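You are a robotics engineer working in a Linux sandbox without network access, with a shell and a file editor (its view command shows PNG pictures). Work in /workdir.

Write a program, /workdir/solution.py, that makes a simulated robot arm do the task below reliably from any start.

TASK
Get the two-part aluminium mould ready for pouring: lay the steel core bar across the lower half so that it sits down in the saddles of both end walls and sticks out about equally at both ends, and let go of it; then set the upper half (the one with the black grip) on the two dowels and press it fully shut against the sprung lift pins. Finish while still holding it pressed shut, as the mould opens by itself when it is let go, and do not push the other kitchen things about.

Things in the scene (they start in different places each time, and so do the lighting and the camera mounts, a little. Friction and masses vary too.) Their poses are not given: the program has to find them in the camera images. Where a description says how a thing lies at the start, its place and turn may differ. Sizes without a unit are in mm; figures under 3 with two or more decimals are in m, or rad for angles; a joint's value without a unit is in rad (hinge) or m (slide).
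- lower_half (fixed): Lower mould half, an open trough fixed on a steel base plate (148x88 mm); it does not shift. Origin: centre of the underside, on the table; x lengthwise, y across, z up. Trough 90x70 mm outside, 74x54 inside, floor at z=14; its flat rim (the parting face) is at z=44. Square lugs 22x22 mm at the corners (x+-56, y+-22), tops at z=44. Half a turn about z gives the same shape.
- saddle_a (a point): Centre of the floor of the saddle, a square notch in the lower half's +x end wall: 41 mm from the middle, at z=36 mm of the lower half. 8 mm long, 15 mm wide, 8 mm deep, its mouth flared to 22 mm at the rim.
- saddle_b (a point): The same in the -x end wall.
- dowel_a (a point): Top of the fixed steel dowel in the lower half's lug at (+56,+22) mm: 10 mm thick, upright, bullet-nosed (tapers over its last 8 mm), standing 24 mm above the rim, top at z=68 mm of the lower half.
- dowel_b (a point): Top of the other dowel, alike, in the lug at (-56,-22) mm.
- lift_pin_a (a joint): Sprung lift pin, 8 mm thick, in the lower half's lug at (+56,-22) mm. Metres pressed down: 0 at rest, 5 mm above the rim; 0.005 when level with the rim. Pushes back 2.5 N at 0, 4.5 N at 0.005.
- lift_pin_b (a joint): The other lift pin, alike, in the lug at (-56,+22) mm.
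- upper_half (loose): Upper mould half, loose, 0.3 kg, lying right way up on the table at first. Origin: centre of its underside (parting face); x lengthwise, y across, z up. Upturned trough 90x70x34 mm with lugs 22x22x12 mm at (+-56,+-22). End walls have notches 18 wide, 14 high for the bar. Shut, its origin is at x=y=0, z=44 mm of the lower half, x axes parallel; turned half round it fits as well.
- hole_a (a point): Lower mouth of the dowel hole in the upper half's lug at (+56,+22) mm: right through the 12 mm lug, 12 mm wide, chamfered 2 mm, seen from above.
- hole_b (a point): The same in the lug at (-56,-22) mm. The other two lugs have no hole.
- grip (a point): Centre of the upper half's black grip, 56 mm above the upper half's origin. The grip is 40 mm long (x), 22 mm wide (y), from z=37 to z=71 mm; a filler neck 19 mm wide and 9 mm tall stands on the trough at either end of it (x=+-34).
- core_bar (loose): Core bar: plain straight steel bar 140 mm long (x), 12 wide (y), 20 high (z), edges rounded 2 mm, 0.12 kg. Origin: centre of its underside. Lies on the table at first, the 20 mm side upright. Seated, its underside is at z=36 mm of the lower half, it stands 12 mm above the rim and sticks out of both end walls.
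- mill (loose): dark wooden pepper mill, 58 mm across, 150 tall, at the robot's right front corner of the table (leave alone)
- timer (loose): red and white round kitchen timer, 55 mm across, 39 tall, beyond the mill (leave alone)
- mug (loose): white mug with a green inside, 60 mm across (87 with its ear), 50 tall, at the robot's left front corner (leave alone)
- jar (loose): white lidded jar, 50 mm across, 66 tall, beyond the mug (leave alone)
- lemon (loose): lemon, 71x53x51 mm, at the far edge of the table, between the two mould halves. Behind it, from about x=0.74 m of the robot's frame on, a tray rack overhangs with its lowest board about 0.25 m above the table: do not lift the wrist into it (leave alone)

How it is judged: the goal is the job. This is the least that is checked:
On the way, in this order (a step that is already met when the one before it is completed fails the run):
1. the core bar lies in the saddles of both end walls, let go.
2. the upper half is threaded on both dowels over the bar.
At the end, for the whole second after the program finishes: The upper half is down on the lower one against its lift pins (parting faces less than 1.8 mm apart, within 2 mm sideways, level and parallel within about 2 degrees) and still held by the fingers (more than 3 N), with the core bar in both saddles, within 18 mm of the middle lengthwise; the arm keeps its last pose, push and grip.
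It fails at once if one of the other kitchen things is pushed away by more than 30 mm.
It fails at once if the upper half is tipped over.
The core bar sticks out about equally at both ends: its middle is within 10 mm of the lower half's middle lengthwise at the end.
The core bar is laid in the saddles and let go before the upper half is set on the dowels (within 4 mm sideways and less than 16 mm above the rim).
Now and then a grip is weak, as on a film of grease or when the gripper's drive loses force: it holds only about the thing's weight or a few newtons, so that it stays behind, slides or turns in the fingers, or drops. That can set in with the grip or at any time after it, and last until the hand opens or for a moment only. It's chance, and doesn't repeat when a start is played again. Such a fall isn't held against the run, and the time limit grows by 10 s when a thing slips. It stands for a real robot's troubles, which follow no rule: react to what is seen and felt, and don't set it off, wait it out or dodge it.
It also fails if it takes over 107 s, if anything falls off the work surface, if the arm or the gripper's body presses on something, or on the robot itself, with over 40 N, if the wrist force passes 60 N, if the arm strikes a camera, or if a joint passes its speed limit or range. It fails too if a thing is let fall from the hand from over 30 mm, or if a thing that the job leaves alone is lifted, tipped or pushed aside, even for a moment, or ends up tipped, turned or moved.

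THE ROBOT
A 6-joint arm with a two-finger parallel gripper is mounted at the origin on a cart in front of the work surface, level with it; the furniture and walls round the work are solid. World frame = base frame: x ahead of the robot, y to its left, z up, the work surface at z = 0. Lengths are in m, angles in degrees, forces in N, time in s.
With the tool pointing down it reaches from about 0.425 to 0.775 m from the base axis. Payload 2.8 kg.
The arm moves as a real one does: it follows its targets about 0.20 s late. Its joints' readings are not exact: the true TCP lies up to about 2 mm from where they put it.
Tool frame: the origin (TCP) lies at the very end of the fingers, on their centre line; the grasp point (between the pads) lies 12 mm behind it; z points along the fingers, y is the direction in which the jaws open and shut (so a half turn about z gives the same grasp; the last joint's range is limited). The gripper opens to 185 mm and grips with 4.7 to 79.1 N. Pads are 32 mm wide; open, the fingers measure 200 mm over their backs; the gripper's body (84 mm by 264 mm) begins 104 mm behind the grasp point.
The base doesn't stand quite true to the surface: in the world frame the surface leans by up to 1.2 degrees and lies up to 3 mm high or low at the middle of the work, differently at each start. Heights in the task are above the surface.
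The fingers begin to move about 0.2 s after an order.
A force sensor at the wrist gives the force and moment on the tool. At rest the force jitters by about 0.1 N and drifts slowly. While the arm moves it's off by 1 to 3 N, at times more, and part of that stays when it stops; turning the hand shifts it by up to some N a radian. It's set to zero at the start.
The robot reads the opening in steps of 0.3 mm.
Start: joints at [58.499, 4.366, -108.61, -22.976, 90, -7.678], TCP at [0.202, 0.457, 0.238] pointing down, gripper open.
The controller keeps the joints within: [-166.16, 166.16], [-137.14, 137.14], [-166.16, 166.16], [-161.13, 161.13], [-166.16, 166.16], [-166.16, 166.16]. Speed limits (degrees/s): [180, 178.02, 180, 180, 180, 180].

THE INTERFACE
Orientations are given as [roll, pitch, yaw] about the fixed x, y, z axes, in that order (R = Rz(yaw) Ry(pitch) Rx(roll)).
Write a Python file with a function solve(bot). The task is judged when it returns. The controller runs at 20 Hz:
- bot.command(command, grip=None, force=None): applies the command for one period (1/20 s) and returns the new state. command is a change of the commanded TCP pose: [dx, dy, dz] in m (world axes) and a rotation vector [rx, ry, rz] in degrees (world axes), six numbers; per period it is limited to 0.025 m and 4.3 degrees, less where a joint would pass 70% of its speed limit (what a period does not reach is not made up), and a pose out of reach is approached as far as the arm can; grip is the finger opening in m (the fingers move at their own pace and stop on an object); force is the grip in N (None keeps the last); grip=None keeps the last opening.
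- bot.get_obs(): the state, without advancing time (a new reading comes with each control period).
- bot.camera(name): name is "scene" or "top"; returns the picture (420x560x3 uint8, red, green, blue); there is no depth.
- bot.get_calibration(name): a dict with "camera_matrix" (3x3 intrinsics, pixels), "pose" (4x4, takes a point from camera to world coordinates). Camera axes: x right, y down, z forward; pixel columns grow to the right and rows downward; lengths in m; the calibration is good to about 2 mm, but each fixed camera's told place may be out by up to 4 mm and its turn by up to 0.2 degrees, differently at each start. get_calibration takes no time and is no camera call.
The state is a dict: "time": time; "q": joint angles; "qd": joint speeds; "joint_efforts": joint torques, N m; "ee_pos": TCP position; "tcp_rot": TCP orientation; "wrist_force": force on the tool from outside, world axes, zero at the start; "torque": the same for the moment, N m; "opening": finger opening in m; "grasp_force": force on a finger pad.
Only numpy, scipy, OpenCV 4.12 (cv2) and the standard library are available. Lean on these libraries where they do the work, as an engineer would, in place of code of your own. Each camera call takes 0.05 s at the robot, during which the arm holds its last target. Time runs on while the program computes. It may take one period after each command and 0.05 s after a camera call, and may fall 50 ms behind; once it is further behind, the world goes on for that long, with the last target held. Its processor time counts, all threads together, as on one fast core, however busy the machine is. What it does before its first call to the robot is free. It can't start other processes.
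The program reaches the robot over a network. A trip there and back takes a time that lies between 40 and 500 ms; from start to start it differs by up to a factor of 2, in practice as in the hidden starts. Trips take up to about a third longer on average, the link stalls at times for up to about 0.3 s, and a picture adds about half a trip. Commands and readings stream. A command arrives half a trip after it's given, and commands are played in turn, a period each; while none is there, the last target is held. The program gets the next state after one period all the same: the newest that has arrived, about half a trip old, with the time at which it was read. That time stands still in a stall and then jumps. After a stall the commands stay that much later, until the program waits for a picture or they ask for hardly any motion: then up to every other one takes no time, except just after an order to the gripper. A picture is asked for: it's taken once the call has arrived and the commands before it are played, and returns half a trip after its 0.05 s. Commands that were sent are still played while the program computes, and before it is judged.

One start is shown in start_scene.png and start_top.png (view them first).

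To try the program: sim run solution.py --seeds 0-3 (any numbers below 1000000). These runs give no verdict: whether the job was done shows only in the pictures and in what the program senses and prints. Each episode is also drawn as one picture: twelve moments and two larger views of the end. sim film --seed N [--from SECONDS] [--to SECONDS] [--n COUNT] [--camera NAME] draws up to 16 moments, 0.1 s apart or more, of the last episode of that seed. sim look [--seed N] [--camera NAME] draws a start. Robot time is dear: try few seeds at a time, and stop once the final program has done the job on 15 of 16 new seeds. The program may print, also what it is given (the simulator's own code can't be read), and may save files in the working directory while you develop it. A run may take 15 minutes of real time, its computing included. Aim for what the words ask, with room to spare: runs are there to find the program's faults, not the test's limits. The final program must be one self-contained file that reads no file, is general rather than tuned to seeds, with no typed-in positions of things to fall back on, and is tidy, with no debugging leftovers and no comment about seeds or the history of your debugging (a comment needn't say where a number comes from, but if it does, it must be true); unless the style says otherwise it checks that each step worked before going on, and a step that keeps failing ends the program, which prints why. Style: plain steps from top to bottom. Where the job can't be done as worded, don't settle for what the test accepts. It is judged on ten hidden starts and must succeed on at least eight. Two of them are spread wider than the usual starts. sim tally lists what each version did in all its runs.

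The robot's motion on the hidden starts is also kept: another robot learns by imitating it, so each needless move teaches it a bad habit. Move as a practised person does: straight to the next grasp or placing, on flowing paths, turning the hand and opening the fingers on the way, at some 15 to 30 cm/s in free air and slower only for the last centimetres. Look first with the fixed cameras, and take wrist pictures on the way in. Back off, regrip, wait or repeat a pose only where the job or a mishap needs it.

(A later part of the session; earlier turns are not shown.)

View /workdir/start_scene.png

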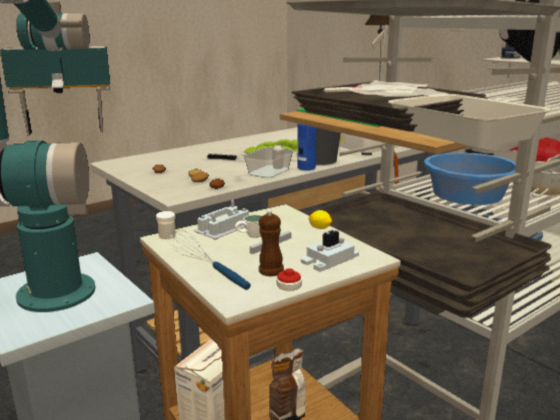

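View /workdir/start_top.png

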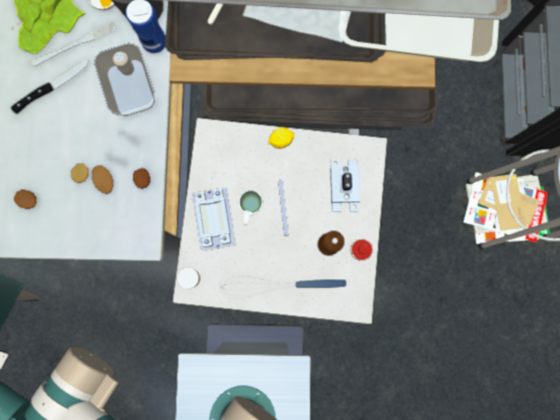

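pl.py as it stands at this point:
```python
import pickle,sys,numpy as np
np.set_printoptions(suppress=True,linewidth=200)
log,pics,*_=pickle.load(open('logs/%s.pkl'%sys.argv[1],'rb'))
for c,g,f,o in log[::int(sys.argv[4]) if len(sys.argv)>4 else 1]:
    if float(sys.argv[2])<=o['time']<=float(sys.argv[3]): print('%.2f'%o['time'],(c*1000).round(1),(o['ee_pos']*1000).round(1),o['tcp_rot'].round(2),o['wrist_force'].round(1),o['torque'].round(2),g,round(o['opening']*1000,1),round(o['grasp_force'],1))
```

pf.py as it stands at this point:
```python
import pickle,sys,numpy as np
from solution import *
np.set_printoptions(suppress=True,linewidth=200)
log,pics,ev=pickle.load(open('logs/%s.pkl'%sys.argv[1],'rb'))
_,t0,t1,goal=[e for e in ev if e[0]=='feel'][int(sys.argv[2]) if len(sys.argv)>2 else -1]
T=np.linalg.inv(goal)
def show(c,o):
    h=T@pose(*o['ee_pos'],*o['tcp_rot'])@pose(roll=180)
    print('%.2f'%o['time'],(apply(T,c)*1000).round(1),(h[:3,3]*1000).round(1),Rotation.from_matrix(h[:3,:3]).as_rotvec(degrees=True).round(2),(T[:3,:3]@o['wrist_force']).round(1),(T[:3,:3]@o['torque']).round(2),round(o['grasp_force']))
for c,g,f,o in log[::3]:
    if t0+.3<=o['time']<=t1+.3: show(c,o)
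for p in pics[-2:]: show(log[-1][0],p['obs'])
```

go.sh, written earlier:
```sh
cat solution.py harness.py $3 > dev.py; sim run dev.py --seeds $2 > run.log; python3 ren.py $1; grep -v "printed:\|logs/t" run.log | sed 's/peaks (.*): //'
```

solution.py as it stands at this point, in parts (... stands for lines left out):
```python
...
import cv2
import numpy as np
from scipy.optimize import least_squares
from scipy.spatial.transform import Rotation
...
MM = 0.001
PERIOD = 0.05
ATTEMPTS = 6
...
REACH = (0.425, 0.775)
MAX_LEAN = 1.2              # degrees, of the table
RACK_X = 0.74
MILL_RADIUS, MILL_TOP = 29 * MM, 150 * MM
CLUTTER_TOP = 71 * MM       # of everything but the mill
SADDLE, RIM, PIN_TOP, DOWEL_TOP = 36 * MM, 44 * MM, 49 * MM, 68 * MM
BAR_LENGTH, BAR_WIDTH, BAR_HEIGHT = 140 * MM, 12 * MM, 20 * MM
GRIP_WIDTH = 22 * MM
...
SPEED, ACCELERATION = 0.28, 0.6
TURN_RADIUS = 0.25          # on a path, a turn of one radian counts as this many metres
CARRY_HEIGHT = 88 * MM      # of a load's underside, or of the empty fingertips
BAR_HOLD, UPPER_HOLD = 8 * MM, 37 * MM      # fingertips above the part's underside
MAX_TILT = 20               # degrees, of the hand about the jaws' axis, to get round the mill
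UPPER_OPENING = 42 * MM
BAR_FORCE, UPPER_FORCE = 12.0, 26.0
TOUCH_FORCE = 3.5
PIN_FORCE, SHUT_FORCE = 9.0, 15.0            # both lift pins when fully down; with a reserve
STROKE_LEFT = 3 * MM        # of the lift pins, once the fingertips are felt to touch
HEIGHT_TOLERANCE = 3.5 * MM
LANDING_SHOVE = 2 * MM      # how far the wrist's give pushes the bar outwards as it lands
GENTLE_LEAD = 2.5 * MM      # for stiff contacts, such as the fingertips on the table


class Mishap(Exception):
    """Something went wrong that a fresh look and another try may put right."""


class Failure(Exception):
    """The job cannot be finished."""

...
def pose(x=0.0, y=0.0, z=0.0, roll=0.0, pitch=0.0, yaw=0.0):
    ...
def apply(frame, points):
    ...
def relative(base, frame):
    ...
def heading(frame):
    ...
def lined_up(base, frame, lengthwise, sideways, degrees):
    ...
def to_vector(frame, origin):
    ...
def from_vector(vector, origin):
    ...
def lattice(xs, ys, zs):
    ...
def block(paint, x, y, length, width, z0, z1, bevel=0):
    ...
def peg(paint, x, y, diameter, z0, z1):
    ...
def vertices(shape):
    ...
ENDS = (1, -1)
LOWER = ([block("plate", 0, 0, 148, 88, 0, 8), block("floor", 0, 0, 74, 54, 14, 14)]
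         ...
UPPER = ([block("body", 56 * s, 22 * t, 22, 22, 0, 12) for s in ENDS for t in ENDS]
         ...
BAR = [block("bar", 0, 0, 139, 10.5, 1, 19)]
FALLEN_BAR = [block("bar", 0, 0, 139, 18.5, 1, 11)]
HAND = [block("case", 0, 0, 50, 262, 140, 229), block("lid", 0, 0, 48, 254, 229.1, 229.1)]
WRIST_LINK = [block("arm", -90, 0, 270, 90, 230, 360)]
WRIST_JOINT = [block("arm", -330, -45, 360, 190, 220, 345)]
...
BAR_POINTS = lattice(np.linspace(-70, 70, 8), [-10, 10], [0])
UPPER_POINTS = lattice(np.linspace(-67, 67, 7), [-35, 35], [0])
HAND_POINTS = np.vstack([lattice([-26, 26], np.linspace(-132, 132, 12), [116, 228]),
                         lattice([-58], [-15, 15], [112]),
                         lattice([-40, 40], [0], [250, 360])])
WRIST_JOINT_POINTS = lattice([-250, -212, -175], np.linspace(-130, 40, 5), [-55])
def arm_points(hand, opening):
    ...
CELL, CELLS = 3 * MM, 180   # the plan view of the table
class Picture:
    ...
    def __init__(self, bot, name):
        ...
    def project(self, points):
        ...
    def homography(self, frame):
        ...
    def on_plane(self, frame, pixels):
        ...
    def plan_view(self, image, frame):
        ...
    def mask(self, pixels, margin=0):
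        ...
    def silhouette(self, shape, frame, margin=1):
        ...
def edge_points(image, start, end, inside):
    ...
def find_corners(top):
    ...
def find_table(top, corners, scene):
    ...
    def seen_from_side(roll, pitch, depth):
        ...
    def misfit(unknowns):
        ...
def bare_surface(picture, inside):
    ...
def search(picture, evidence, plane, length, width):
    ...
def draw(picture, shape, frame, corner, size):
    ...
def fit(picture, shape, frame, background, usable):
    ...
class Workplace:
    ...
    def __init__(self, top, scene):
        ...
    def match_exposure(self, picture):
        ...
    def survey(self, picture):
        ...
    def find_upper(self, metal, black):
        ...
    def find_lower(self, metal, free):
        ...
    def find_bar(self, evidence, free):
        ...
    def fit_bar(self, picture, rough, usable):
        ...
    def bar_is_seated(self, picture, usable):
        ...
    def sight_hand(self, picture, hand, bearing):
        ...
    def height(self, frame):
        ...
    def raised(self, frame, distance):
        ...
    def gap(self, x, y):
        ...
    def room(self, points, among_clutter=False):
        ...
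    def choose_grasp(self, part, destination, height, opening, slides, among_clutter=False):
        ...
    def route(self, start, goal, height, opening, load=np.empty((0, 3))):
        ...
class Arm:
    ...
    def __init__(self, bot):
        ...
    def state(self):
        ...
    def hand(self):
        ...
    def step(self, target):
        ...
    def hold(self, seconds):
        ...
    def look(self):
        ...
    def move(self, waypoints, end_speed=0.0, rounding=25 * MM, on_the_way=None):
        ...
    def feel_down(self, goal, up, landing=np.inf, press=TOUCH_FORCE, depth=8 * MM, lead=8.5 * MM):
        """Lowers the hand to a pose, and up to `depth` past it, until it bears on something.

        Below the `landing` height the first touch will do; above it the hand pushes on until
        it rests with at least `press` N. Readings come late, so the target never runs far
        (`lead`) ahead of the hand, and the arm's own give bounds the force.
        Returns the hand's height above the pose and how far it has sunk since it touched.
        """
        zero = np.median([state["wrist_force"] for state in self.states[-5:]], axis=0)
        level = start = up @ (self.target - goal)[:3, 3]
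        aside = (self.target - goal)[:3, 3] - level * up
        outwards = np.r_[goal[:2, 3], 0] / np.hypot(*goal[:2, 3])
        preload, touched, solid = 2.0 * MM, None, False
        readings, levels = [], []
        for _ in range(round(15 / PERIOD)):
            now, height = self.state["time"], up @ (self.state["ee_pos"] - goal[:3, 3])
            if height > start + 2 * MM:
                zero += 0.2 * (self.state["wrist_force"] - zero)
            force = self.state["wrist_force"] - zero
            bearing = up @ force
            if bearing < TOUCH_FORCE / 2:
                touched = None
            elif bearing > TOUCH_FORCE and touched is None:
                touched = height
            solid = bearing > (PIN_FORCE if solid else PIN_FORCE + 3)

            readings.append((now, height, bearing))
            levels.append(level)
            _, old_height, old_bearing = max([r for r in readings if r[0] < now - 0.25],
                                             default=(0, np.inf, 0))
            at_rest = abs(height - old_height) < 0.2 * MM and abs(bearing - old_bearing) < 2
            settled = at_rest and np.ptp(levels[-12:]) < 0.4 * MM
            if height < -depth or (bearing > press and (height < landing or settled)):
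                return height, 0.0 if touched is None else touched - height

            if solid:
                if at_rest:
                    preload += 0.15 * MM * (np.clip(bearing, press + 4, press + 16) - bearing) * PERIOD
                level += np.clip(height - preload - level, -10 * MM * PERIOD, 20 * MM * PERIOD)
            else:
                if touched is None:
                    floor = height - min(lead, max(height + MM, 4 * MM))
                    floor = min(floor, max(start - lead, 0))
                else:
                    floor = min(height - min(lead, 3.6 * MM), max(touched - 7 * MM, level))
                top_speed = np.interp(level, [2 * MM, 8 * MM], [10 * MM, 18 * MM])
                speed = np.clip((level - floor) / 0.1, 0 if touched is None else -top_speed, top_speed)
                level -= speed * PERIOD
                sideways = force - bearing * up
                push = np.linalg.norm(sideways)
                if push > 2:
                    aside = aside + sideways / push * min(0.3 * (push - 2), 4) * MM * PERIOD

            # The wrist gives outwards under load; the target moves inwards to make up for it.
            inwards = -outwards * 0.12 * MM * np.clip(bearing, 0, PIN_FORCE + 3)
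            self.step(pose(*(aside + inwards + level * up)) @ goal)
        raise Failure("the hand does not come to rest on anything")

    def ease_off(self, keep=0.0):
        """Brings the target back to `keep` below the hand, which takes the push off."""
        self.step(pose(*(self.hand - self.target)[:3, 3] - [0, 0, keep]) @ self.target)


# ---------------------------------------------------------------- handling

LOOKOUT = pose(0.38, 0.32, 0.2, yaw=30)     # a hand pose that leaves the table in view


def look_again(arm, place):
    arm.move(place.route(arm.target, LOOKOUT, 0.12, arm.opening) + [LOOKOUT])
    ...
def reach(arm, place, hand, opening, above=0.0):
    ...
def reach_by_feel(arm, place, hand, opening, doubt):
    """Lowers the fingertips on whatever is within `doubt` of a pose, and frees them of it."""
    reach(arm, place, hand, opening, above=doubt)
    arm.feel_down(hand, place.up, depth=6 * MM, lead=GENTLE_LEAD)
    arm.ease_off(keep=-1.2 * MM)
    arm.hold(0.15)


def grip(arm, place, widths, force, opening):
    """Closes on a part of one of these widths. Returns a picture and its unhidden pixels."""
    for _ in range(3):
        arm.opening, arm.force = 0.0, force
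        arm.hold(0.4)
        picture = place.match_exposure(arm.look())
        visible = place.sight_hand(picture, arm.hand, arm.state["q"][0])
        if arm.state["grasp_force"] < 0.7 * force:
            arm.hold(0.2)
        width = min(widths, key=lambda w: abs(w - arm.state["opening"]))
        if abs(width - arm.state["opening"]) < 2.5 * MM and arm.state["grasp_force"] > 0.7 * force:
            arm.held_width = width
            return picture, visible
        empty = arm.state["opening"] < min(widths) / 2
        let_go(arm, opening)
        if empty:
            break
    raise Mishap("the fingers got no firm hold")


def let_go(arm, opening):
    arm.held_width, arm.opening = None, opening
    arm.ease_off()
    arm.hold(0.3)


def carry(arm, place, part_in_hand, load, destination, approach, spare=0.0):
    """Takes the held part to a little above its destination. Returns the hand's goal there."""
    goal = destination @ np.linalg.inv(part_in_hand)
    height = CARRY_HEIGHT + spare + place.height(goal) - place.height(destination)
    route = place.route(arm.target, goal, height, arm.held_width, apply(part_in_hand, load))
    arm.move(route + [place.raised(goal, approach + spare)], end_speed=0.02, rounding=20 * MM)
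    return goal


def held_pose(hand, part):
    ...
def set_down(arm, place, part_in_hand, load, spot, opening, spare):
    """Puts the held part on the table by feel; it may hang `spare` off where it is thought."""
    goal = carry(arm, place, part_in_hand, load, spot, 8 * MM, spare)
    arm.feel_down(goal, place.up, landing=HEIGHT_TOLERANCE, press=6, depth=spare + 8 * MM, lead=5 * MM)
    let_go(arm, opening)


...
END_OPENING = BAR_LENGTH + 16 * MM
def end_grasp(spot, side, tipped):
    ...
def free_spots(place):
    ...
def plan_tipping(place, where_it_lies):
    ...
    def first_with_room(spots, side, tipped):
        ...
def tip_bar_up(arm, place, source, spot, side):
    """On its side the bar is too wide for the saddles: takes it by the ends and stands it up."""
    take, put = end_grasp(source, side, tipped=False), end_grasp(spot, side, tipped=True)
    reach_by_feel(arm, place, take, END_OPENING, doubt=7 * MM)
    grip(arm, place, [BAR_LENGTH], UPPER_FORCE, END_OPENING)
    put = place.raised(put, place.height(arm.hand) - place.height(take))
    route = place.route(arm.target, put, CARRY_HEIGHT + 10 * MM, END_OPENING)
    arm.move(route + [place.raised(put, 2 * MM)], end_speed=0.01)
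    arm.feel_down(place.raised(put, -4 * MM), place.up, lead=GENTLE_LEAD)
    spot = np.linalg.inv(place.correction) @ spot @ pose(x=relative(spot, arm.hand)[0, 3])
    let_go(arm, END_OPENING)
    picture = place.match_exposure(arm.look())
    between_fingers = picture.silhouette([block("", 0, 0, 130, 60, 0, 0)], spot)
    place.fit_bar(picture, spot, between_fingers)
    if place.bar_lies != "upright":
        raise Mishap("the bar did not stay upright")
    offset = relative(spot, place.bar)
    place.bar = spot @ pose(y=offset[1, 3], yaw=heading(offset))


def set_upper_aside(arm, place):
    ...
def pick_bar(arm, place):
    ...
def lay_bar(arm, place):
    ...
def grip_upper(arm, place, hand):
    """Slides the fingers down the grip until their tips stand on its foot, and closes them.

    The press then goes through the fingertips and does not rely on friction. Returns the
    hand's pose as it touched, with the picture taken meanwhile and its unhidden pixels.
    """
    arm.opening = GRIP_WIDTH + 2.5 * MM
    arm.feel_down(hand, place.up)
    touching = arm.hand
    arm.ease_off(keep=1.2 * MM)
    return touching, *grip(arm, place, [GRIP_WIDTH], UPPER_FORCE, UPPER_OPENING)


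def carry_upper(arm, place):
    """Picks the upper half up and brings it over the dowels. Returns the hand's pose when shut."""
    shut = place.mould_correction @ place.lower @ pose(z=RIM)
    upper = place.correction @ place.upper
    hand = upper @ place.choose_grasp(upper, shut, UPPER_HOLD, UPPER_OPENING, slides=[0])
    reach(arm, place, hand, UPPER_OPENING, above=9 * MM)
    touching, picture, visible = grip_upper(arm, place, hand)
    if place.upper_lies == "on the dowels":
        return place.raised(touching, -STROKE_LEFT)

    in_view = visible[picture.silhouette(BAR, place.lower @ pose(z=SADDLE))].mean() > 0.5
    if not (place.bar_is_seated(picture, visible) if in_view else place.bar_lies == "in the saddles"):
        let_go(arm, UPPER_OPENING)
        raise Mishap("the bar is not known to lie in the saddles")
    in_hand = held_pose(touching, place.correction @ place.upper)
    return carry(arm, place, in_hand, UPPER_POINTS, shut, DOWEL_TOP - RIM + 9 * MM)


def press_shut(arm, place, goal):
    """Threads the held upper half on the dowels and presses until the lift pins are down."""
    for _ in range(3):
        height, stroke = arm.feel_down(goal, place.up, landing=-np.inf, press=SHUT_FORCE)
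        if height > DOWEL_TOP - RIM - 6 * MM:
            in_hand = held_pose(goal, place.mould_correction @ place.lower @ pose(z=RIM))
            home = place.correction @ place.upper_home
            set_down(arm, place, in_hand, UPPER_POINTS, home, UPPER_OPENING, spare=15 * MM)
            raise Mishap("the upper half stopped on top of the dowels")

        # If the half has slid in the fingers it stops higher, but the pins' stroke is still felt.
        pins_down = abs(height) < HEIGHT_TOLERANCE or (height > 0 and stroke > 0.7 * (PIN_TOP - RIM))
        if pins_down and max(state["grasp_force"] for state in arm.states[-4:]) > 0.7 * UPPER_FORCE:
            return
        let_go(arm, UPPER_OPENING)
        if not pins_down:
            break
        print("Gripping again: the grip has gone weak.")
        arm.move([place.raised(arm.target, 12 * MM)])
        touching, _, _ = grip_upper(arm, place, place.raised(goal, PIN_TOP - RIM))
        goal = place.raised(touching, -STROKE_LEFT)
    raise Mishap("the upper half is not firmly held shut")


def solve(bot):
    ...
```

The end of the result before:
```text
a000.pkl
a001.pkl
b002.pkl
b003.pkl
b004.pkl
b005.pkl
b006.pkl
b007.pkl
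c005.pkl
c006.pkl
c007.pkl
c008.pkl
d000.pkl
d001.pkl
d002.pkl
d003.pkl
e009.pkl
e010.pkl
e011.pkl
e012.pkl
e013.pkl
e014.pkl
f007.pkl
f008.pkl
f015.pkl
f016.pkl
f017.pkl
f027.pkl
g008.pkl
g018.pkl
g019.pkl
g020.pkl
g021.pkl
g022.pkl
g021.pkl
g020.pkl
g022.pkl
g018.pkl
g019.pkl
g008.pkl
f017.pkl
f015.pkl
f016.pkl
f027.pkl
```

```bash
cd /workdir && python3 pl.py g018 17 40 2 | tail -60 | cut -c1-170; echo; python3 pf.py g021 | cut -c1-150
```

```text
17.04 [ 615.3 -220.9   96.9] [ 615.5 -220.9  103.8] [-179.51   -1.02  -14.35] [ 2.3  1.1 -2.9] [-0.02  0.02 -0.09] 0.0 21.8 5.4
17.15 [ 615.3 -220.9   95.3] [ 615.4 -220.9  101.8] [-179.5    -1.    -14.35] [ 2.5  1.3 -3.1] [-0.01  0.02 -0.1 ] 0.0 21.8 5.4
17.24 [ 615.4 -220.9   93.5] [ 615.3 -220.9  100.1] [-179.5    -0.99  -14.35] [ 2.7  1.1 -3.2] [-0.02  0.01 -0.11] 0.0 21.8 5.4
17.33 [ 615.4 -220.9   91.7] [ 615.3 -220.8   98.5] [-179.5    -0.98  -14.35] [ 2.5  0.8 -3.1] [-0.03  0.01 -0.09] 0.0 21.8 5.4
17.44 [ 615.4 -220.9   90. ] [ 615.3 -220.8   96.7] [-179.5    -0.98  -14.35] [ 2.4  0.7 -3.1] [-0.03  0.02 -0.1 ] 0.0 21.8 5.4
17.54 [ 615.5 -220.9   88.5] [ 615.4 -220.9   95.1] [-179.5    -0.99  -14.36] [ 2.6  1.5 -2.4] [-0.01  0.03 -0.11] 0.0 21.8 5.4
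17.65 [ 615.5 -220.8   87.2] [ 615.4 -220.9   93.1] [-179.5    -0.98  -14.36] [ 2.6  1.1 -3. ] [-0.02  0.01 -0.09] 0.0 21.8 5.4
17.73 [ 615.5 -220.8   86.1] [ 615.4 -220.9   91.7] [-179.5    -0.98  -14.36] [ 2.4  1.  -3. ] [-0.03  0.01 -0.09] 0.0 21.8 5.4
17.84 [ 615.5 -220.8   85.1] [ 615.4 -220.9   90. ] [-179.5    -0.98  -14.37] [ 2.5  1.1 -3.2] [-0.03  0.01 -0.1 ] 0.0 21.8 5.4
17.95 [ 615.  -220.7   84.6] [ 615.9 -221.2   89.2] [-179.52   -1.09  -14.37] [1.7 1.4 2.2] [ 0.1   0.28 -0.08] 0.0 21.8 5.5
18.04 [ 614.9 -220.6   84.6] [ 616.1 -221.2   88.4] [-179.53   -1.13  -14.37] [1.8 1.4 2.7] [ 0.11  0.27 -0.09] 0.0 21.8 5.5
18.15 [ 614.8 -220.6   84.4] [ 616.1 -221.3   87.2] [-179.52   -1.13  -14.37] [2.4 1.4 3.8] [ 0.07  0.04 -0.09] 0.0 21.8 5.6
18.24 [ 614.8 -220.5   83.6] [ 616.1 -221.2   86.5] [-179.53   -1.14  -14.37] [3.9 0.4 4. ] [-0.11 -0.43 -0.08] 0.0 21.8 5.6
18.35 [ 614.7 -220.5   83. ] [ 615.8 -221.1   86.1] [-179.53   -1.13  -14.37] [3.8 0.2 4.3] [-0.23 -0.39 -0.09] 0.0 21.8 5.6
18.44 [ 614.7 -220.5   82.6] [ 615.5 -221.    85.8] [-179.52   -1.12  -14.37] [3.9 0.1 4.7] [-0.22 -0.4  -0.1 ] 0.0 21.8 5.6
18.54 [ 614.6 -220.5   82.2] [ 615.3 -220.9   85.1] [-179.52   -1.09  -14.37] [4.  0.1 5.2] [-0.24 -0.45 -0.09] 0.0 21.8 5.7
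18.65 [ 614.6 -220.5   81.5] [ 615.3 -220.8   84.5] [-179.52   -1.1   -14.37] [3.2 0.9 8.1] [-0.05 -0.09 -0.12] 0.0 21.8 6.6
18.74 [ 614.2 -220.3   82.2] [ 615.4 -220.8   84.4] [-179.51   -1.13  -14.37] [-0.5  2.7 12.6] [ 0.39  0.82 -0.1 ] 0.0 21.8 8.0
18.84 [ 614.2 -220.3   82.4] [ 615.6 -220.9   84.4] [-179.53   -1.18  -14.37] [-1.2  2.7 14.5] [ 0.36  0.99 -0.09] 0.0 21.8 8.5
18.95 [ 614.2 -220.3   82.4] [ 615.9 -221.    84.4] [-179.54   -1.26  -14.37] [-1.6  2.8 16.7] [ 0.37  1.09 -0.09] 0.0 21.8 9.4
19.04 [ 614.2 -220.3   82.4] [ 615.9 -221.1   84.4] [-179.55   -1.27  -14.37] [-1.2  2.8 17.9] [ 0.34  1.01 -0.09] 0.0 21.8 9.6
19.15 [ 614.2 -220.3   82.4] [ 615.9 -221.1   84.4] [-179.54   -1.28  -14.37] [-1.   2.5 17.8] [ 0.31  0.96 -0.11] 0.0 21.8 9.6
19.24 [ 614.2 -220.3   82.4] [ 615.9 -221.1   84.4] [-179.55   -1.28  -14.37] [-1.   2.6 17.9] [ 0.32  0.97 -0.09] 0.0 21.8 9.6
19.34 [ 615.9 -221.1   84.4] [ 615.9 -221.1   84.4] [-179.55   -1.28  -14.37] [-1.1  2.6 17.9] [ 0.33  0.96 -0.08] 0.042 21.8 9.6
19.45 [ 615.9 -221.1   84.4] [ 615.9 -221.1   84.4] [-179.55   -1.28  -14.37] [-1.   2.5 18. ] [ 0.32  0.95 -0.1 ] 0.042 21.8 9.6
19.54 [ 615.9 -221.1   84.4] [ 615.9 -221.1   84.4] [-179.55   -1.28  -14.36] [-0.8  2.2 17.8] [ 0.26  0.93 -0.05] 0.042 21.8 31.8
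19.64 [ 615.9 -221.1   84.4] [ 615.9 -221.1   84.4] [-179.55   -1.28  -14.36] [-0.8  2.2 17.9] [ 0.26  0.92 -0.05] 0.042 21.8 31.8
19.75 [ 615.8 -221.1   87.1] [ 616.4 -219.8   84.4] [-179.29   -1.3   -14.36] [-1.  15.9 25.6] [ 3.77  0.9  -0.13] 0.042 29.3 12.9
19.84 [ 615.7 -221.1   93.7] [ 617.8 -215.3   84.4] [-178.7    -1.3   -14.28] [-16.   34.3  45.8] [ 7.52  4.68 -0.38] 0.042 39.6 22.7
19.94 [ 615.7 -221.1   96.4] [ 618.  -214.4   84.5] [-178.7    -1.27  -14.2 ] [-13.8  31.2  42.2] [ 6.82  4.14 -0.37] 0.042 41.5 20.9
20.04 [ 615.8 -221.2   94.7] [ 617.8 -214.4   84.9] [-178.69   -1.17  -14.19] [ 3.  20.  20.9] [ 4.33 -0.09 -0.09] 0.024499999999999997 41.8 10.4
20.14 [ 616.1 -221.4   93.3] [ 615.6 -216.3   85.9] [-179.08   -0.79  -14.23] [ 2.7 -0.3  3.5] [ 0.03 -0.17 -0.08] 0.024499999999999997 41.8 1.2
20.25 [ 616.3 -221.8   92. ] [ 613.8 -217.4   87.9] [-179.19   -0.53  -14.32] [ 2.4  1.3 -0.2] [-0.01  0.03 -0.08] 0.024499999999999997 42.1 0.0
20.34 [ 616.5 -222.1   90.9] [ 613.9 -219.    90. ] [-179.32   -0.6   -14.4 ] [2.7 0.8 0.2] [-0.05  0.02 -0.1 ] 0.024499999999999997 41.2 0.0
20.44 [ 616.7 -222.5   89.9] [ 614.7 -220.2   91.4] [-179.39   -0.75  -14.44] [ 2.6  1.5 -0.2] [-0.14  0.12 -0.1 ] 0.024499999999999997 28.7 0.9
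20.55 [ 616.9 -222.8   88.9] [ 615.2 -220.9   92. ] [-179.42   -0.83  -14.43] [2.6 1.3 0.1] [-0.02  0.01 -0.09] 0.024499999999999997 25.0 0.0
20.64 [ 617.1 -223.2   88.2] [ 615.5 -221.4   92.4] [-179.45   -0.88  -14.41] [ 2.5  0.8 -0.1] [-0.05  0.01 -0.08] 0.024499999999999997 24.6 0.0
20.74 [ 617.3 -223.5   88.1] [ 616.1 -221.8   92.4] [-179.47   -0.96  -14.38] [2.7 1.2 0.2] [-0.03  0.01 -0.09] 0.024499999999999997 24.6 0.0
20.84 [ 617.4 -223.9   88. ] [ 616.5 -222.3   91.1] [-179.49   -0.99  -14.38] [ 2.6  1.1 -0. ] [-0.03  0.01 -0.1 ] 0.024499999999999997 24.6 0.0
20.94 [ 617.6 -224.2   87. ] [ 616.7 -222.7   89.6] [-179.48   -0.95  -14.37] [ 2.1  1.2 -0.1] [-0.03  0.02 -0.09] 0.024499999999999997 24.6 0.0
21.04 [ 617.8 -224.6   86. ] [ 617. -223.   89.] [-179.49   -0.97  -14.35] [1.6 1.8 1.4] [ 0.19  0.21 -0.09] 0.024499999999999997 24.6 0.9
21.14 [ 618.  -225.    85.2] [ 617.4 -223.4   88.7] [-179.49   -1.    -14.34] [1.2 2.1 2.4] [ 0.31  0.35 -0.06] 0.024499999999999997 24.6 1.2
21.24 [ 618.2 -225.3   84.7] [ 617.6 -223.6   88.1] [-179.49   -1.    -14.33] [0.4 3.4 3.5] [ 0.67  0.52 -0.06] 0.024499999999999997 24.6 1.9
21.34 [ 618.4 -225.7   84. ] [ 617.9 -223.7   87.2] [-179.48   -0.99  -14.31] [-0.2  4.6  4.6] [ 0.98  0.63 -0.04] 0.024499999999999997 24.6 2.6
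21.44 [ 618.6 -226.    83.1] [ 618.1 -223.9   86.2] [-179.48   -0.98  -14.3 ] [-0.8  5.6  5.4] [ 1.32  0.8  -0.02] 0.024499999999999997 24.6 3.3
21.54 [ 618.8 -226.4   82.3] [ 618.3 -224.1   85.6] [-179.47   -0.98  -14.28] [-1.8  7.1  7.1] [1.69 1.06 0.  ] 0.024499999999999997 24.6 3.4
21.63 [ 619.  -226.7   81.6] [ 618.6 -224.3   85.2] [-179.48   -1.    -14.27] [-2.   7.6  8. ] [1.84 1.13 0.02] 0.024499999999999997 24.6 3.9
21.74 [ 619.1 -227.1   81.1] [ 618.7 -224.3   84.4] [-179.46   -0.96  -14.22] [-8.9 12.6 14.9] [3.18 2.77 0.18] 0.024499999999999997 24.6 7.5
21.85 [ 619.2 -227.5   80.4] [ 618.8 -224.3   84. ] [-179.46   -0.97  -14.18] [-19.5  17.2  26.9] [4.52 5.38 0.37] 0.024499999999999997 24.6 13.5
21.95 [ 619.  -227.8   80.1] [ 618.9 -224.4   83.9] [-179.46   -0.97  -14.14] [-27.4  21.   35. ] [5.52 7.32 0.51] 0.024499999999999997 24.6 17.7

31.52 [ 0.1 -0.  26.7] [-2.6 -3.2 34.1] [-0.11  0.28  0.07] [-0.1 -1.1 -3.6] [ 0.08 -0.04  0.04] 41
31.68 [ 0.1 -0.  24.3] [-0.4 -1.1 31.6] [-0.06  0.01 -0.03] [ 0.1 -1.4 -2.9] [ 0.04 -0.04  0.05] 41
31.83 [ 0.  -0.  22.7] [ 1.5 -0.2 30.4] [-0.02 -0.25 -0.03] [ 0.2 -1.7 -2.4] [ 0.03 -0.03  0.04] 41
31.98 [ 0.  -0.  21.4] [ 2.3  0.3 28.4] [-0.01 -0.36 -0.02] [-0.1 -1.3 -2.5] [ 0.03 -0.05  0.04] 41
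32.12 [ 0.1 -0.  18.9] [ 1.   0.3 25.2] [-0.01 -0.18 -0.01] [ 0.  -1.  -2.9] [ 0.05 -0.01  0.05] 41
32.27 [ 0.  -0.  16.2] [ 0.6  0.4 23.4] [-0.01 -0.15 -0.  ] [-0.1 -1.5 -2.8] [ 0.03 -0.02  0.04] 41
32.43 [ 0.  -0.  14.3] [ 0.5  0.4 21.2] [-0.01 -0.14 -0.  ] [-0.  -1.3 -2.7] [ 0.04 -0.03  0.03] 41
32.58 [ 0.  -0.  11.8] [ 0.4  0.4 18.6] [-0.02 -0.12 -0.01] [ 0.1 -2.9 -2.4] [-0.38 -0.04 -0.02] 41
32.73 [-0.2 -0.1  9.4] [ 0.5  0.2 16.5] [-0.05 -0.14 -0.01] [-1.2 -7.7  0.3] [-1.76  0.23 -0.13] 41
32.88 [-0.2 -0.3  7.3] [ 0.4 -0.  14.2] [-0.09 -0.13 -0.02] [-0.4 -8.2 -1.3] [-1.89  0.06 -0.16] 41
33.02 [-0.2 -0.6  4.9] [ 0.3 -0.  11.8] [-0.1  -0.13 -0.02] [ 0.2 -8.4 -1.1] [-1.96 -0.05 -0.19] 41
33.18 [-0.2 -0.8  3. ] [ 0.3 -0.1  9.5] [-0.11 -0.15 -0.02] [ 0.3 -8.5 -1.1] [-2.   -0.1  -0.19] 41
33.33 [-0.2 -1.1  1.4] [ 0.2 -0.1  7.4] [-0.12 -0.15 -0.02] [ 0.1 -8.4 -1.3] [-2.03 -0.13 -0.2 ] 41
33.48 [-0.2 -1.4 -0.1] [ 0.2 -0.1  5.1] [-0.12 -0.16 -0.02] [ 0.2 -8.7 -1.2] [-2.06 -0.18 -0.2 ] 41
33.63 [-0.9 -1.8 -0.6] [ 0.5 -0.1  4. ] [-0.13 -0.23 -0.02] [-3.5 -9.4  4.6] [-2.25  0.94 -0.21] 41
33.77 [-1.2 -2.1 -0.6] [ 0.5 -0.1  2.7] [-0.13 -0.24 -0.02] [-4.3 -9.6  5.5] [-2.35  1.1  -0.22] 41
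33.93 [-1.4 -2.4 -1.3] [ 0.4 -0.1  2. ] [-0.13 -0.31 -0.02] [-2.6 -9.2  6.2] [-2.18  0.64 -0.22] 41
34.07 [-1.5 -2.7 -1.7] [ 0.4 -0.1  1.8] [-0.12 -0.35 -0.02] [-1.4 -8.9  6.2] [-2.13  0.27 -0.22] 41
34.22 [-1.5 -3.  -1.8] [ 0.3 -0.2  1.7] [-0.11 -0.4  -0.03] [-0.4 -6.8  5.7] [-1.51  0.05 -0.17] 41
34.37 [-1.5 -3.1 -2. ] [ 0.3 -0.2  1.5] [-0.1  -0.44 -0.03] [-0.1 -5.9  5.7] [-1.23 -0.05 -0.15] 41
34.52 [-1.5 -3.3 -2.1] [ 0.3 -0.3  1.5] [-0.09 -0.47 -0.01] [-0.1 -4.8  5.5] [-0.95 -0.1  -0.21] 41
34.68 [-1.5 -3.3 -2.1] [ 0.2 -0.2  1.4] [-0.09 -0.48  0.01] [ 0.3 -4.2  5.7] [-0.8  -0.13 -0.19] 41
34.83 [-1.5 -3.4 -2.4] [ 0.2 -0.3  1.1] [-0.09 -0.47  0.02] [ 0.3 -3.9  5.8] [-0.67 -0.13 -0.17] 41
34.98 [-1.5 -3.5 -2.5] [ 0.2 -0.3  1.1] [-0.09 -0.47  0.03] [ 0.3 -3.5  5.7] [-0.6  -0.11 -0.18] 41
35.13 [-1.5 -3.5 -2.6] [ 0.2 -0.3  0.9] [-0.09 -0.48  0.04] [ 0.2 -3.5  5.8] [-0.53 -0.12 -0.16] 41
35.27 [-1.5 -3.5 -2.7] [ 0.2 -0.3  0.8] [-0.09 -0.47  0.04] [ 0.3 -3.3  5.8] [-0.49 -0.1  -0.15] 41
35.42 [-1.5 -3.6 -2.9] [ 0.2 -0.3  0.7] [-0.08 -0.48  0.05] [ 0.2 -3.2  5.9] [-0.47 -0.09 -0.15] 41
35.58 [-1.6 -3.6 -3. ] [ 0.2 -0.3  0.6] [-0.08 -0.48  0.05] [ 0.1 -2.9  6.2] [-0.45 -0.08 -0.14] 41
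35.73 [-1.6 -3.6 -3.1] [ 0.2 -0.4  0.4] [-0.08 -0.48  0.05] [-0.  -3.3  6.3] [-0.5  -0.07 -0.14] 41
35.88 [-1.6 -3.6 -3.2] [ 0.2 -0.3  0.4] [-0.07 -0.49  0.05] [-0.  -3.2  6.5] [-0.49 -0.01 -0.14] 41
36.02 [-1.7 -3.7 -3.3] [ 0.2 -0.4  0.3] [-0.07 -0.49  0.05] [-0.4 -3.2  7.2] [-0.48  0.14 -0.14] 41
36.18 [-1.8 -3.7 -3.3] [ 0.3 -0.4  0.3] [-0.07 -0.5   0.05] [-0.9 -3.1  8.3] [-0.51  0.36 -0.15] 41
36.33 [-1.9 -3.8 -3.3] [ 0.3 -0.4  0.3] [-0.06 -0.51  0.05] [-1.  -3.   8.9] [-0.49  0.42 -0.14] 41
36.48 [-2.  -3.8 -3.3] [ 0.3 -0.4  0.3] [-0.06 -0.53  0.06] [-1.  -2.9  9.6] [-0.48  0.45 -0.12] 41
36.62 [-2.  -3.8 -1.9] [ 0.3 -0.3  0.3] [-0.06 -0.54  0.06] [-0.8 -2.9 10.4] [-0.44  0.47 -0.12] 41
36.78 [-2.  -3.8 -2. ] [ 0.3 -0.3  0.3] [-0.06 -0.55  0.06] [-0.6 -2.7 10.8] [-0.41  0.43 -0.11] 41
36.93 [-2.  -3.8 -2.1] [ 0.3 -0.4  0.3] [-0.06 -0.55  0.06] [-0.6 -2.6 10.9] [-0.41  0.42 -0.12] 41
37.08 [-2.  -3.8 -2.2] [ 0.3 -0.4  0.3] [-0.06 -0.55  0.06] [-0.6 -2.7 10.8] [-0.41  0.43 -0.11] 41
37.23 [-2.  -3.8 -2.4] [ 0.3 -0.4  0.3] [-0.06 -0.55  0.06] [-0.7 -2.7 11. ] [-0.39  0.43 -0.12] 41
37.38 [-2.  -3.8 -2.5] [ 0.3 -0.3  0.3] [-0.06 -0.55  0.06] [-0.5 -2.6 11. ] [-0.41  0.43 -0.11] 41
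37.52 [-2.  -3.8 -2.7] [ 0.3 -0.3  0.3] [-0.06 -0.55  0.06] [-0.6 -2.8 10.9] [-0.41  0.44 -0.11] 41
37.68 [-2.  -3.8 -2.8] [ 0.3 -0.4  0.3] [-0.06 -0.54  0.06] [-0.6 -2.6 10.9] [-0.41  0.43 -0.12] 41
37.83 [-2.  -3.8 -2.9] [ 0.3 -0.4  0.3] [-0.06 -0.55  0.06] [-0.7 -2.7 11. ] [-0.41  0.43 -0.1 ] 41
37.98 [-2.  -3.8 -3. ] [ 0.3 -0.4  0.3] [-0.06 -0.55  0.06] [-0.7 -2.7 11. ] [-0.42  0.43 -0.12] 41
38.12 [-2.  -3.8 -3.1] [ 0.3 -0.4  0.3] [-0.06 -0.55  0.06] [-0.6 -2.7 11. ] [-0.4   0.44 -0.11] 41
38.27 [-2.  -3.8 -3.2] [ 0.3 -0.4  0.3] [-0.06 -0.55  0.06] [-0.7 -2.7 10.9] [-0.41  0.43 -0.11] 41
38.43 [-2.  -3.8 -3.4] [ 0.3 -0.3  0.3] [-0.06 -0.55  0.06] [-0.5 -2.6 11. ] [-0.4   0.42 -0.1 ] 41
38.57 [-2.  -3.8 -3.5] [ 0.3 -0.4  0.3] [-0.06 -0.55  0.06] [-0.5 -2.8 11. ] [-0.41  0.43 -0.11] 41
38.73 [-2.  -3.8 -3.6] [ 0.3 -0.4  0.3] [-0.06 -0.55  0.06] [-0.5 -2.6 11. ] [-0.41  0.44 -0.1 ] 41
38.88 [-2.  -3.8 -3.8] [ 0.3 -0.4  0.3] [-0.06 -0.56  0.06] [-1.  -2.8 11.6] [-0.42  0.57 -0.12] 41
39.02 [-2.  -3.8 -3.9] [ 0.3 -0.3  0.3] [-0.05 -0.58  0.06] [-1.1 -2.6 11.8] [-0.46  0.65 -0.07] 41
39.18 [-2.  -3.8 -4. ] [ 0.3 -0.4  0.3] [-0.06 -0.58  0.06] [-1.4 -2.9 12. ] [-0.46  0.77 -0.07] 41
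39.33 [-2.  -3.8 -4.1] [ 0.3 -0.4  0.3] [-0.06 -0.59  0.06] [-1.9 -2.7 12.3] [-0.47  0.86 -0.07] 41
39.48 [-2.  -3.8 -4.2] [ 0.3 -0.4  0.3] [-0.06 -0.6   0.06] [-1.9 -2.9 12.6] [-0.49  0.93 -0.07] 41
39.82 [-2.  -3.8 -4.2] [ 0.4 -0.4  0.3] [-0.05 -0.61  0.07] [-2.1 -3.1 12.8] [-0.51  1.06 -0.1 ] 41
40.14 [-2.  -3.8 -4.2] [ 0.3 -0.3  0.2] [-0.05 -0.61  0.08] [-2.3 -2.9 12.9] [-0.51  1.09 -0.1 ] 41
```

```bash
cd /workdir && cp solution.py sol_v15.py && cat > e.py <<'EOF'
exec(open('ed.py').read())
rep('''        preload, touched, solid = 2.0 * MM, None, False
''','''        trim, touched, solid = 0.0, None, False
''')
rep('''            if solid:
                if at_rest:
                    preload += 0.15 * MM * (np.clip(bearing, press + 4, press + 16) - bearing) * PERIOD
                level += np.clip(height - preload - level, -10 * MM * PERIOD, 20 * MM * PERIOD)
''','''            if at_rest and touched is not None:
                shortfall = np.clip(bearing, press + 4, press + 16) - bearing
                trim += 0.35 * MM * np.clip(shortfall, -5, 5) * PERIOD
            if solid:
                level += np.clip(height - 2 * MM - trim - level, -10 * MM * PERIOD, 20 * MM * PERIOD)
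''')
rep('''floor = min(height - min(lead, 3.6 * MM), max(touched - 7 * MM, level))''','''floor = min(height - min(lead, 3.6 * MM) - trim, max(touched - 7 * MM, level))''')
rep('''        self.step(pose(*(self.hand - self.target)[:3, 3] - [0, 0, keep]) @ self.target)
''','''        self.step(pose(*(self.hand - self.target)[:3, 3] - [0, 0, keep]) @ self.target)

    def lift_off(self, distance):
        """Raises the target above the hand and waits until the hand follows it."""
        risen = self.hand[2, 3] + distance - SLACK
        self.ease_off(keep=-distance)
        for _ in range(round(1 / PERIOD)):
            if self.hand[2, 3] < risen:
                self.step(self.target)
''')
rep('''GENTLE_LEAD = 2.5 * MM      # for stiff contacts, such as the fingertips on the table
''','''GENTLE_LEAD = 2.5 * MM      # for stiff contacts, such as the fingertips on the table
SLACK = 2 * MM              # how far the joints' friction may leave the hand behind its target
RELIEF = SLACK + 0.5 * MM   # the rise that frees the fingertips of what they stand on
''')
rep('''    arm.ease_off(keep=-1.2 * MM)
    arm.hold(0.15)
''','''    arm.lift_off(RELIEF)
''')
between('def grip(arm','def carry(arm','''def close_fingers(arm, place, widths, force):
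    """Closes on a part, which counts as held if the grip is firm and has one of these widths.

    Returns the picture taken meanwhile and its unhidden pixels.
    """
    arm.opening, arm.force = 0.0, force
    arm.hold(0.4)
    picture = place.match_exposure(arm.look())
    visible = place.sight_hand(picture, arm.hand, arm.state["q"][0])
    if arm.state["grasp_force"] < 0.7 * force:
        arm.hold(0.2)
    width = min(widths, key=lambda w: abs(w - arm.state["opening"]))
    if abs(width - arm.state["opening"]) < 2.5 * MM and arm.state["grasp_force"] > 0.7 * force:
        arm.held_width = width
    return picture, visible


def grip(arm, place, widths, force, opening):
    """Takes hold of the part between the fingers, opening and closing again if the hold is poor."""
    for _ in range(3):
        close_fingers(arm, place, widths, force)
        if arm.held_width:
            return
        empty = arm.state["opening"] < min(widths) / 2
        let_go(arm, opening)
        if empty:
            break
    raise Mishap("the fingers got no firm hold")


def let_go(arm, opening, rise=0.0):
    """Opens the fingers; if their tips may bear on something, only after a rise, or they drag."""
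    arm.held_width = None
    if rise:
        arm.lift_off(rise)
    arm.opening = opening
    if not rise:
        arm.ease_off()
    arm.hold(0.3)


''')
rep('''    arm.feel_down(goal, place.up, landing=HEIGHT_TOLERANCE, press=6, depth=spare + 8 * MM, lead=5 * MM)
    let_go(arm, opening)
''','''    arm.feel_down(goal, place.up, HEIGHT_TOLERANCE, press=6, depth=spare + 8 * MM, lead=3.5 * MM)
    let_go(arm, opening, RELIEF)
''')
rep('''    let_go(arm, END_OPENING)
    picture''','''    let_go(arm, END_OPENING, RELIEF)
    picture''')
between('''    arm.opening = GRIP_WIDTH + 2.5 * MM''','def carry_upper','''    for _ in range(3):
        arm.opening = GRIP_WIDTH + 2.5 * MM
        arm.feel_down(hand, place.up)
        touching = arm.hand
        arm.ease_off(keep=1.2 * MM)
        picture, visible = close_fingers(arm, place, [GRIP_WIDTH], UPPER_FORCE)
        if arm.held_width:
            return touching, picture, visible
        empty = arm.state["opening"] < GRIP_WIDTH / 2
        let_go(arm, UPPER_OPENING, RELIEF)
        if empty:
            break
        arm.move([place.raised(hand, place.height(touching) - place.height(hand) + 7 * MM)])
    raise Mishap("the fingers got no firm hold")


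''')
rep('''        let_go(arm, UPPER_OPENING)
        raise Mishap("the bar is not known''','''        let_go(arm, UPPER_OPENING, RELIEF)
        raise Mishap("the bar is not known''')
rep('''        let_go(arm, UPPER_OPENING)
        if not pins_down:
            break
        print("Gripping again: the grip has gone weak.")
        arm.move([place.raised(arm.target, 12 * MM)])
''','''        let_go(arm, UPPER_OPENING, rise=min(stroke, PIN_TOP - RIM) + RELIEF)
        if not pins_down:
            break
        print("Gripping again: the grip has gone weak.")
        arm.move([place.raised(goal, height + 12 * MM)])
''')
save()
EOF
python3 e.py && sh go.sh h 18-19 i4.py
```

```text
seed 18: ran (28.48 s, 0.56 s of it while the program computed)
  {'wrist_N': 36.28, 'joint_speed': 0.23}
      survey: upper on the table [0.506 0.068] 21 bar upright [ 0.526 -0.032] 25
      hand [0.9 4.3] -0.08 m0.99 at [ 0.53 -0.03]
      feel t=7.4..8.8 h=0.2 stroke=0.0 Fend [-0.5  0.9  3. ] maxlat 1.3 off [ 0.4 -0. ] grip 12.0
      hand [0.9 5. ] -0.08 m1.00 at [ 0.62 -0.22]
      feel t=11.8..12.8 h=1.4 stroke=0.0 Fend [-2.6 -1.5  6.2] maxlat 3.1 off [ 0.5 -0.1] grip 3.8
      hand [0.9 3.9] -0.12 m0.99 at [0.51 0.06]
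      fit bar [-0.9  0.9] -0.2 m0.90
      fit fallen [0.2 2.2] -0.4 m0.48
      feel t=15.8..19.3 h=0.5 stroke=4.9 Fend [-3.6  2.2 21.4] maxlat 5.0 off [ 0.3 -0.1] grip 9.3
    Gripping again: the grip has gone weak.
      feel t=20.8..22.7 h=-4.0 stroke=0.0 Fend [-2.4 -0.6  3.8] maxlat 4.7 off [-0.4 -0.1] grip 2.9
      hand [0.7 4.9] -0.08 m1.00 at [ 0.62 -0.22]
      feel t=23.4..26.5 h=2.4 stroke=0.0 Fend [-2.1 -1.7 17.5] maxlat 8.4 off [ 2.3 -0.6] grip 38.1
    The mould is held shut over the core bar.
      end force [-1.2  2.4 31.2] -> [-1.1  2.3 31.3] grip 38.2
seed 19: ran (36.88 s, 0.7 s of it while the program computed)
  {'wrist_N': 42.2, 'joint_speed': 0.25}
      survey: upper on the table [0.652 0.075] 2 bar upright [ 0.479 -0.015] 8
      hand [1.4 5.3] -0.05 m0.99 at [ 0.48 -0.02]
      feel t=6.9..8.3 h=0.2 stroke=0.0 Fend [-1.1  0.7  5.1] maxlat 1.3 off [0.2 0.1] grip 12.0
      hand [1.8 5.6] 0.01 m0.99 at [ 0.48 -0.14]
      feel t=11.0..12.3 h=-0.7 stroke=0.0 Fend [-1.6 -0.8  3.7] maxlat 1.8 off [0.5 0.1] grip 2.0
      hand [0.8 5.6] 0.03 m0.99 at [0.65 0.07]
      fit bar [-0.2  1.2] -0.2 m0.93
      fit fallen [0.6 0. ] -0.0 m0.70
      feel t=15.1..18.5 h=0.8 stroke=4.9 Fend [-2.1  0.1 22. ] maxlat 3.9 off [ 1.2 -0.3] grip 12.0
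    Gripping again: the grip has gone weak.
      feel t=19.8..20.2 h=7.5 stroke=0.0 Fend [0.4 0.1 3.6] maxlat 0.5 off [ 0.8 -0. ] grip 0.0
      hand [1.6 5.5] 0.01 m0.99 at [ 0.48 -0.14]
      feel t=21.0..24.0 h=-4.1 stroke=2.4 Fend [-1.3  0.1 19.3] maxlat 9.0 off [-0.4 -0.1] grip 26.0
    Looking again: the upper half is not firmly held shut.
      fit upper [-0.6 -0.1] 0.0 m0.98
      survey: upper on the dowels [ 0.481 -0.13 ] -15 bar in the saddles [ 0.479 -0.015] 8
      feel t=31.1..32.6 h=-2.1 stroke=0.0 Fend [-1.2 -0.1  3. ] maxlat 1.4 off [ 0.2 -0.2] grip 1.6
      hand [1.5 5.6] 0.01 m0.99 at [ 0.48 -0.14]
      feel t=33.4..34.8 h=0.2 stroke=0.1 Fend [-8.8  3.7 22.9] maxlat 22.7 off [ 1.5 -0.1] grip 30.9
    The mould is held shut over the core bar.
      end force [-8.6  1.5 27.5] -> [-8.6  1.5 27.4] grip 30.9
seed 18 drawn, picture: /workdir/pics/film_72_18.png
seed 19 drawn, picture: /workdir/pics/film_72_19.png
2 run
```

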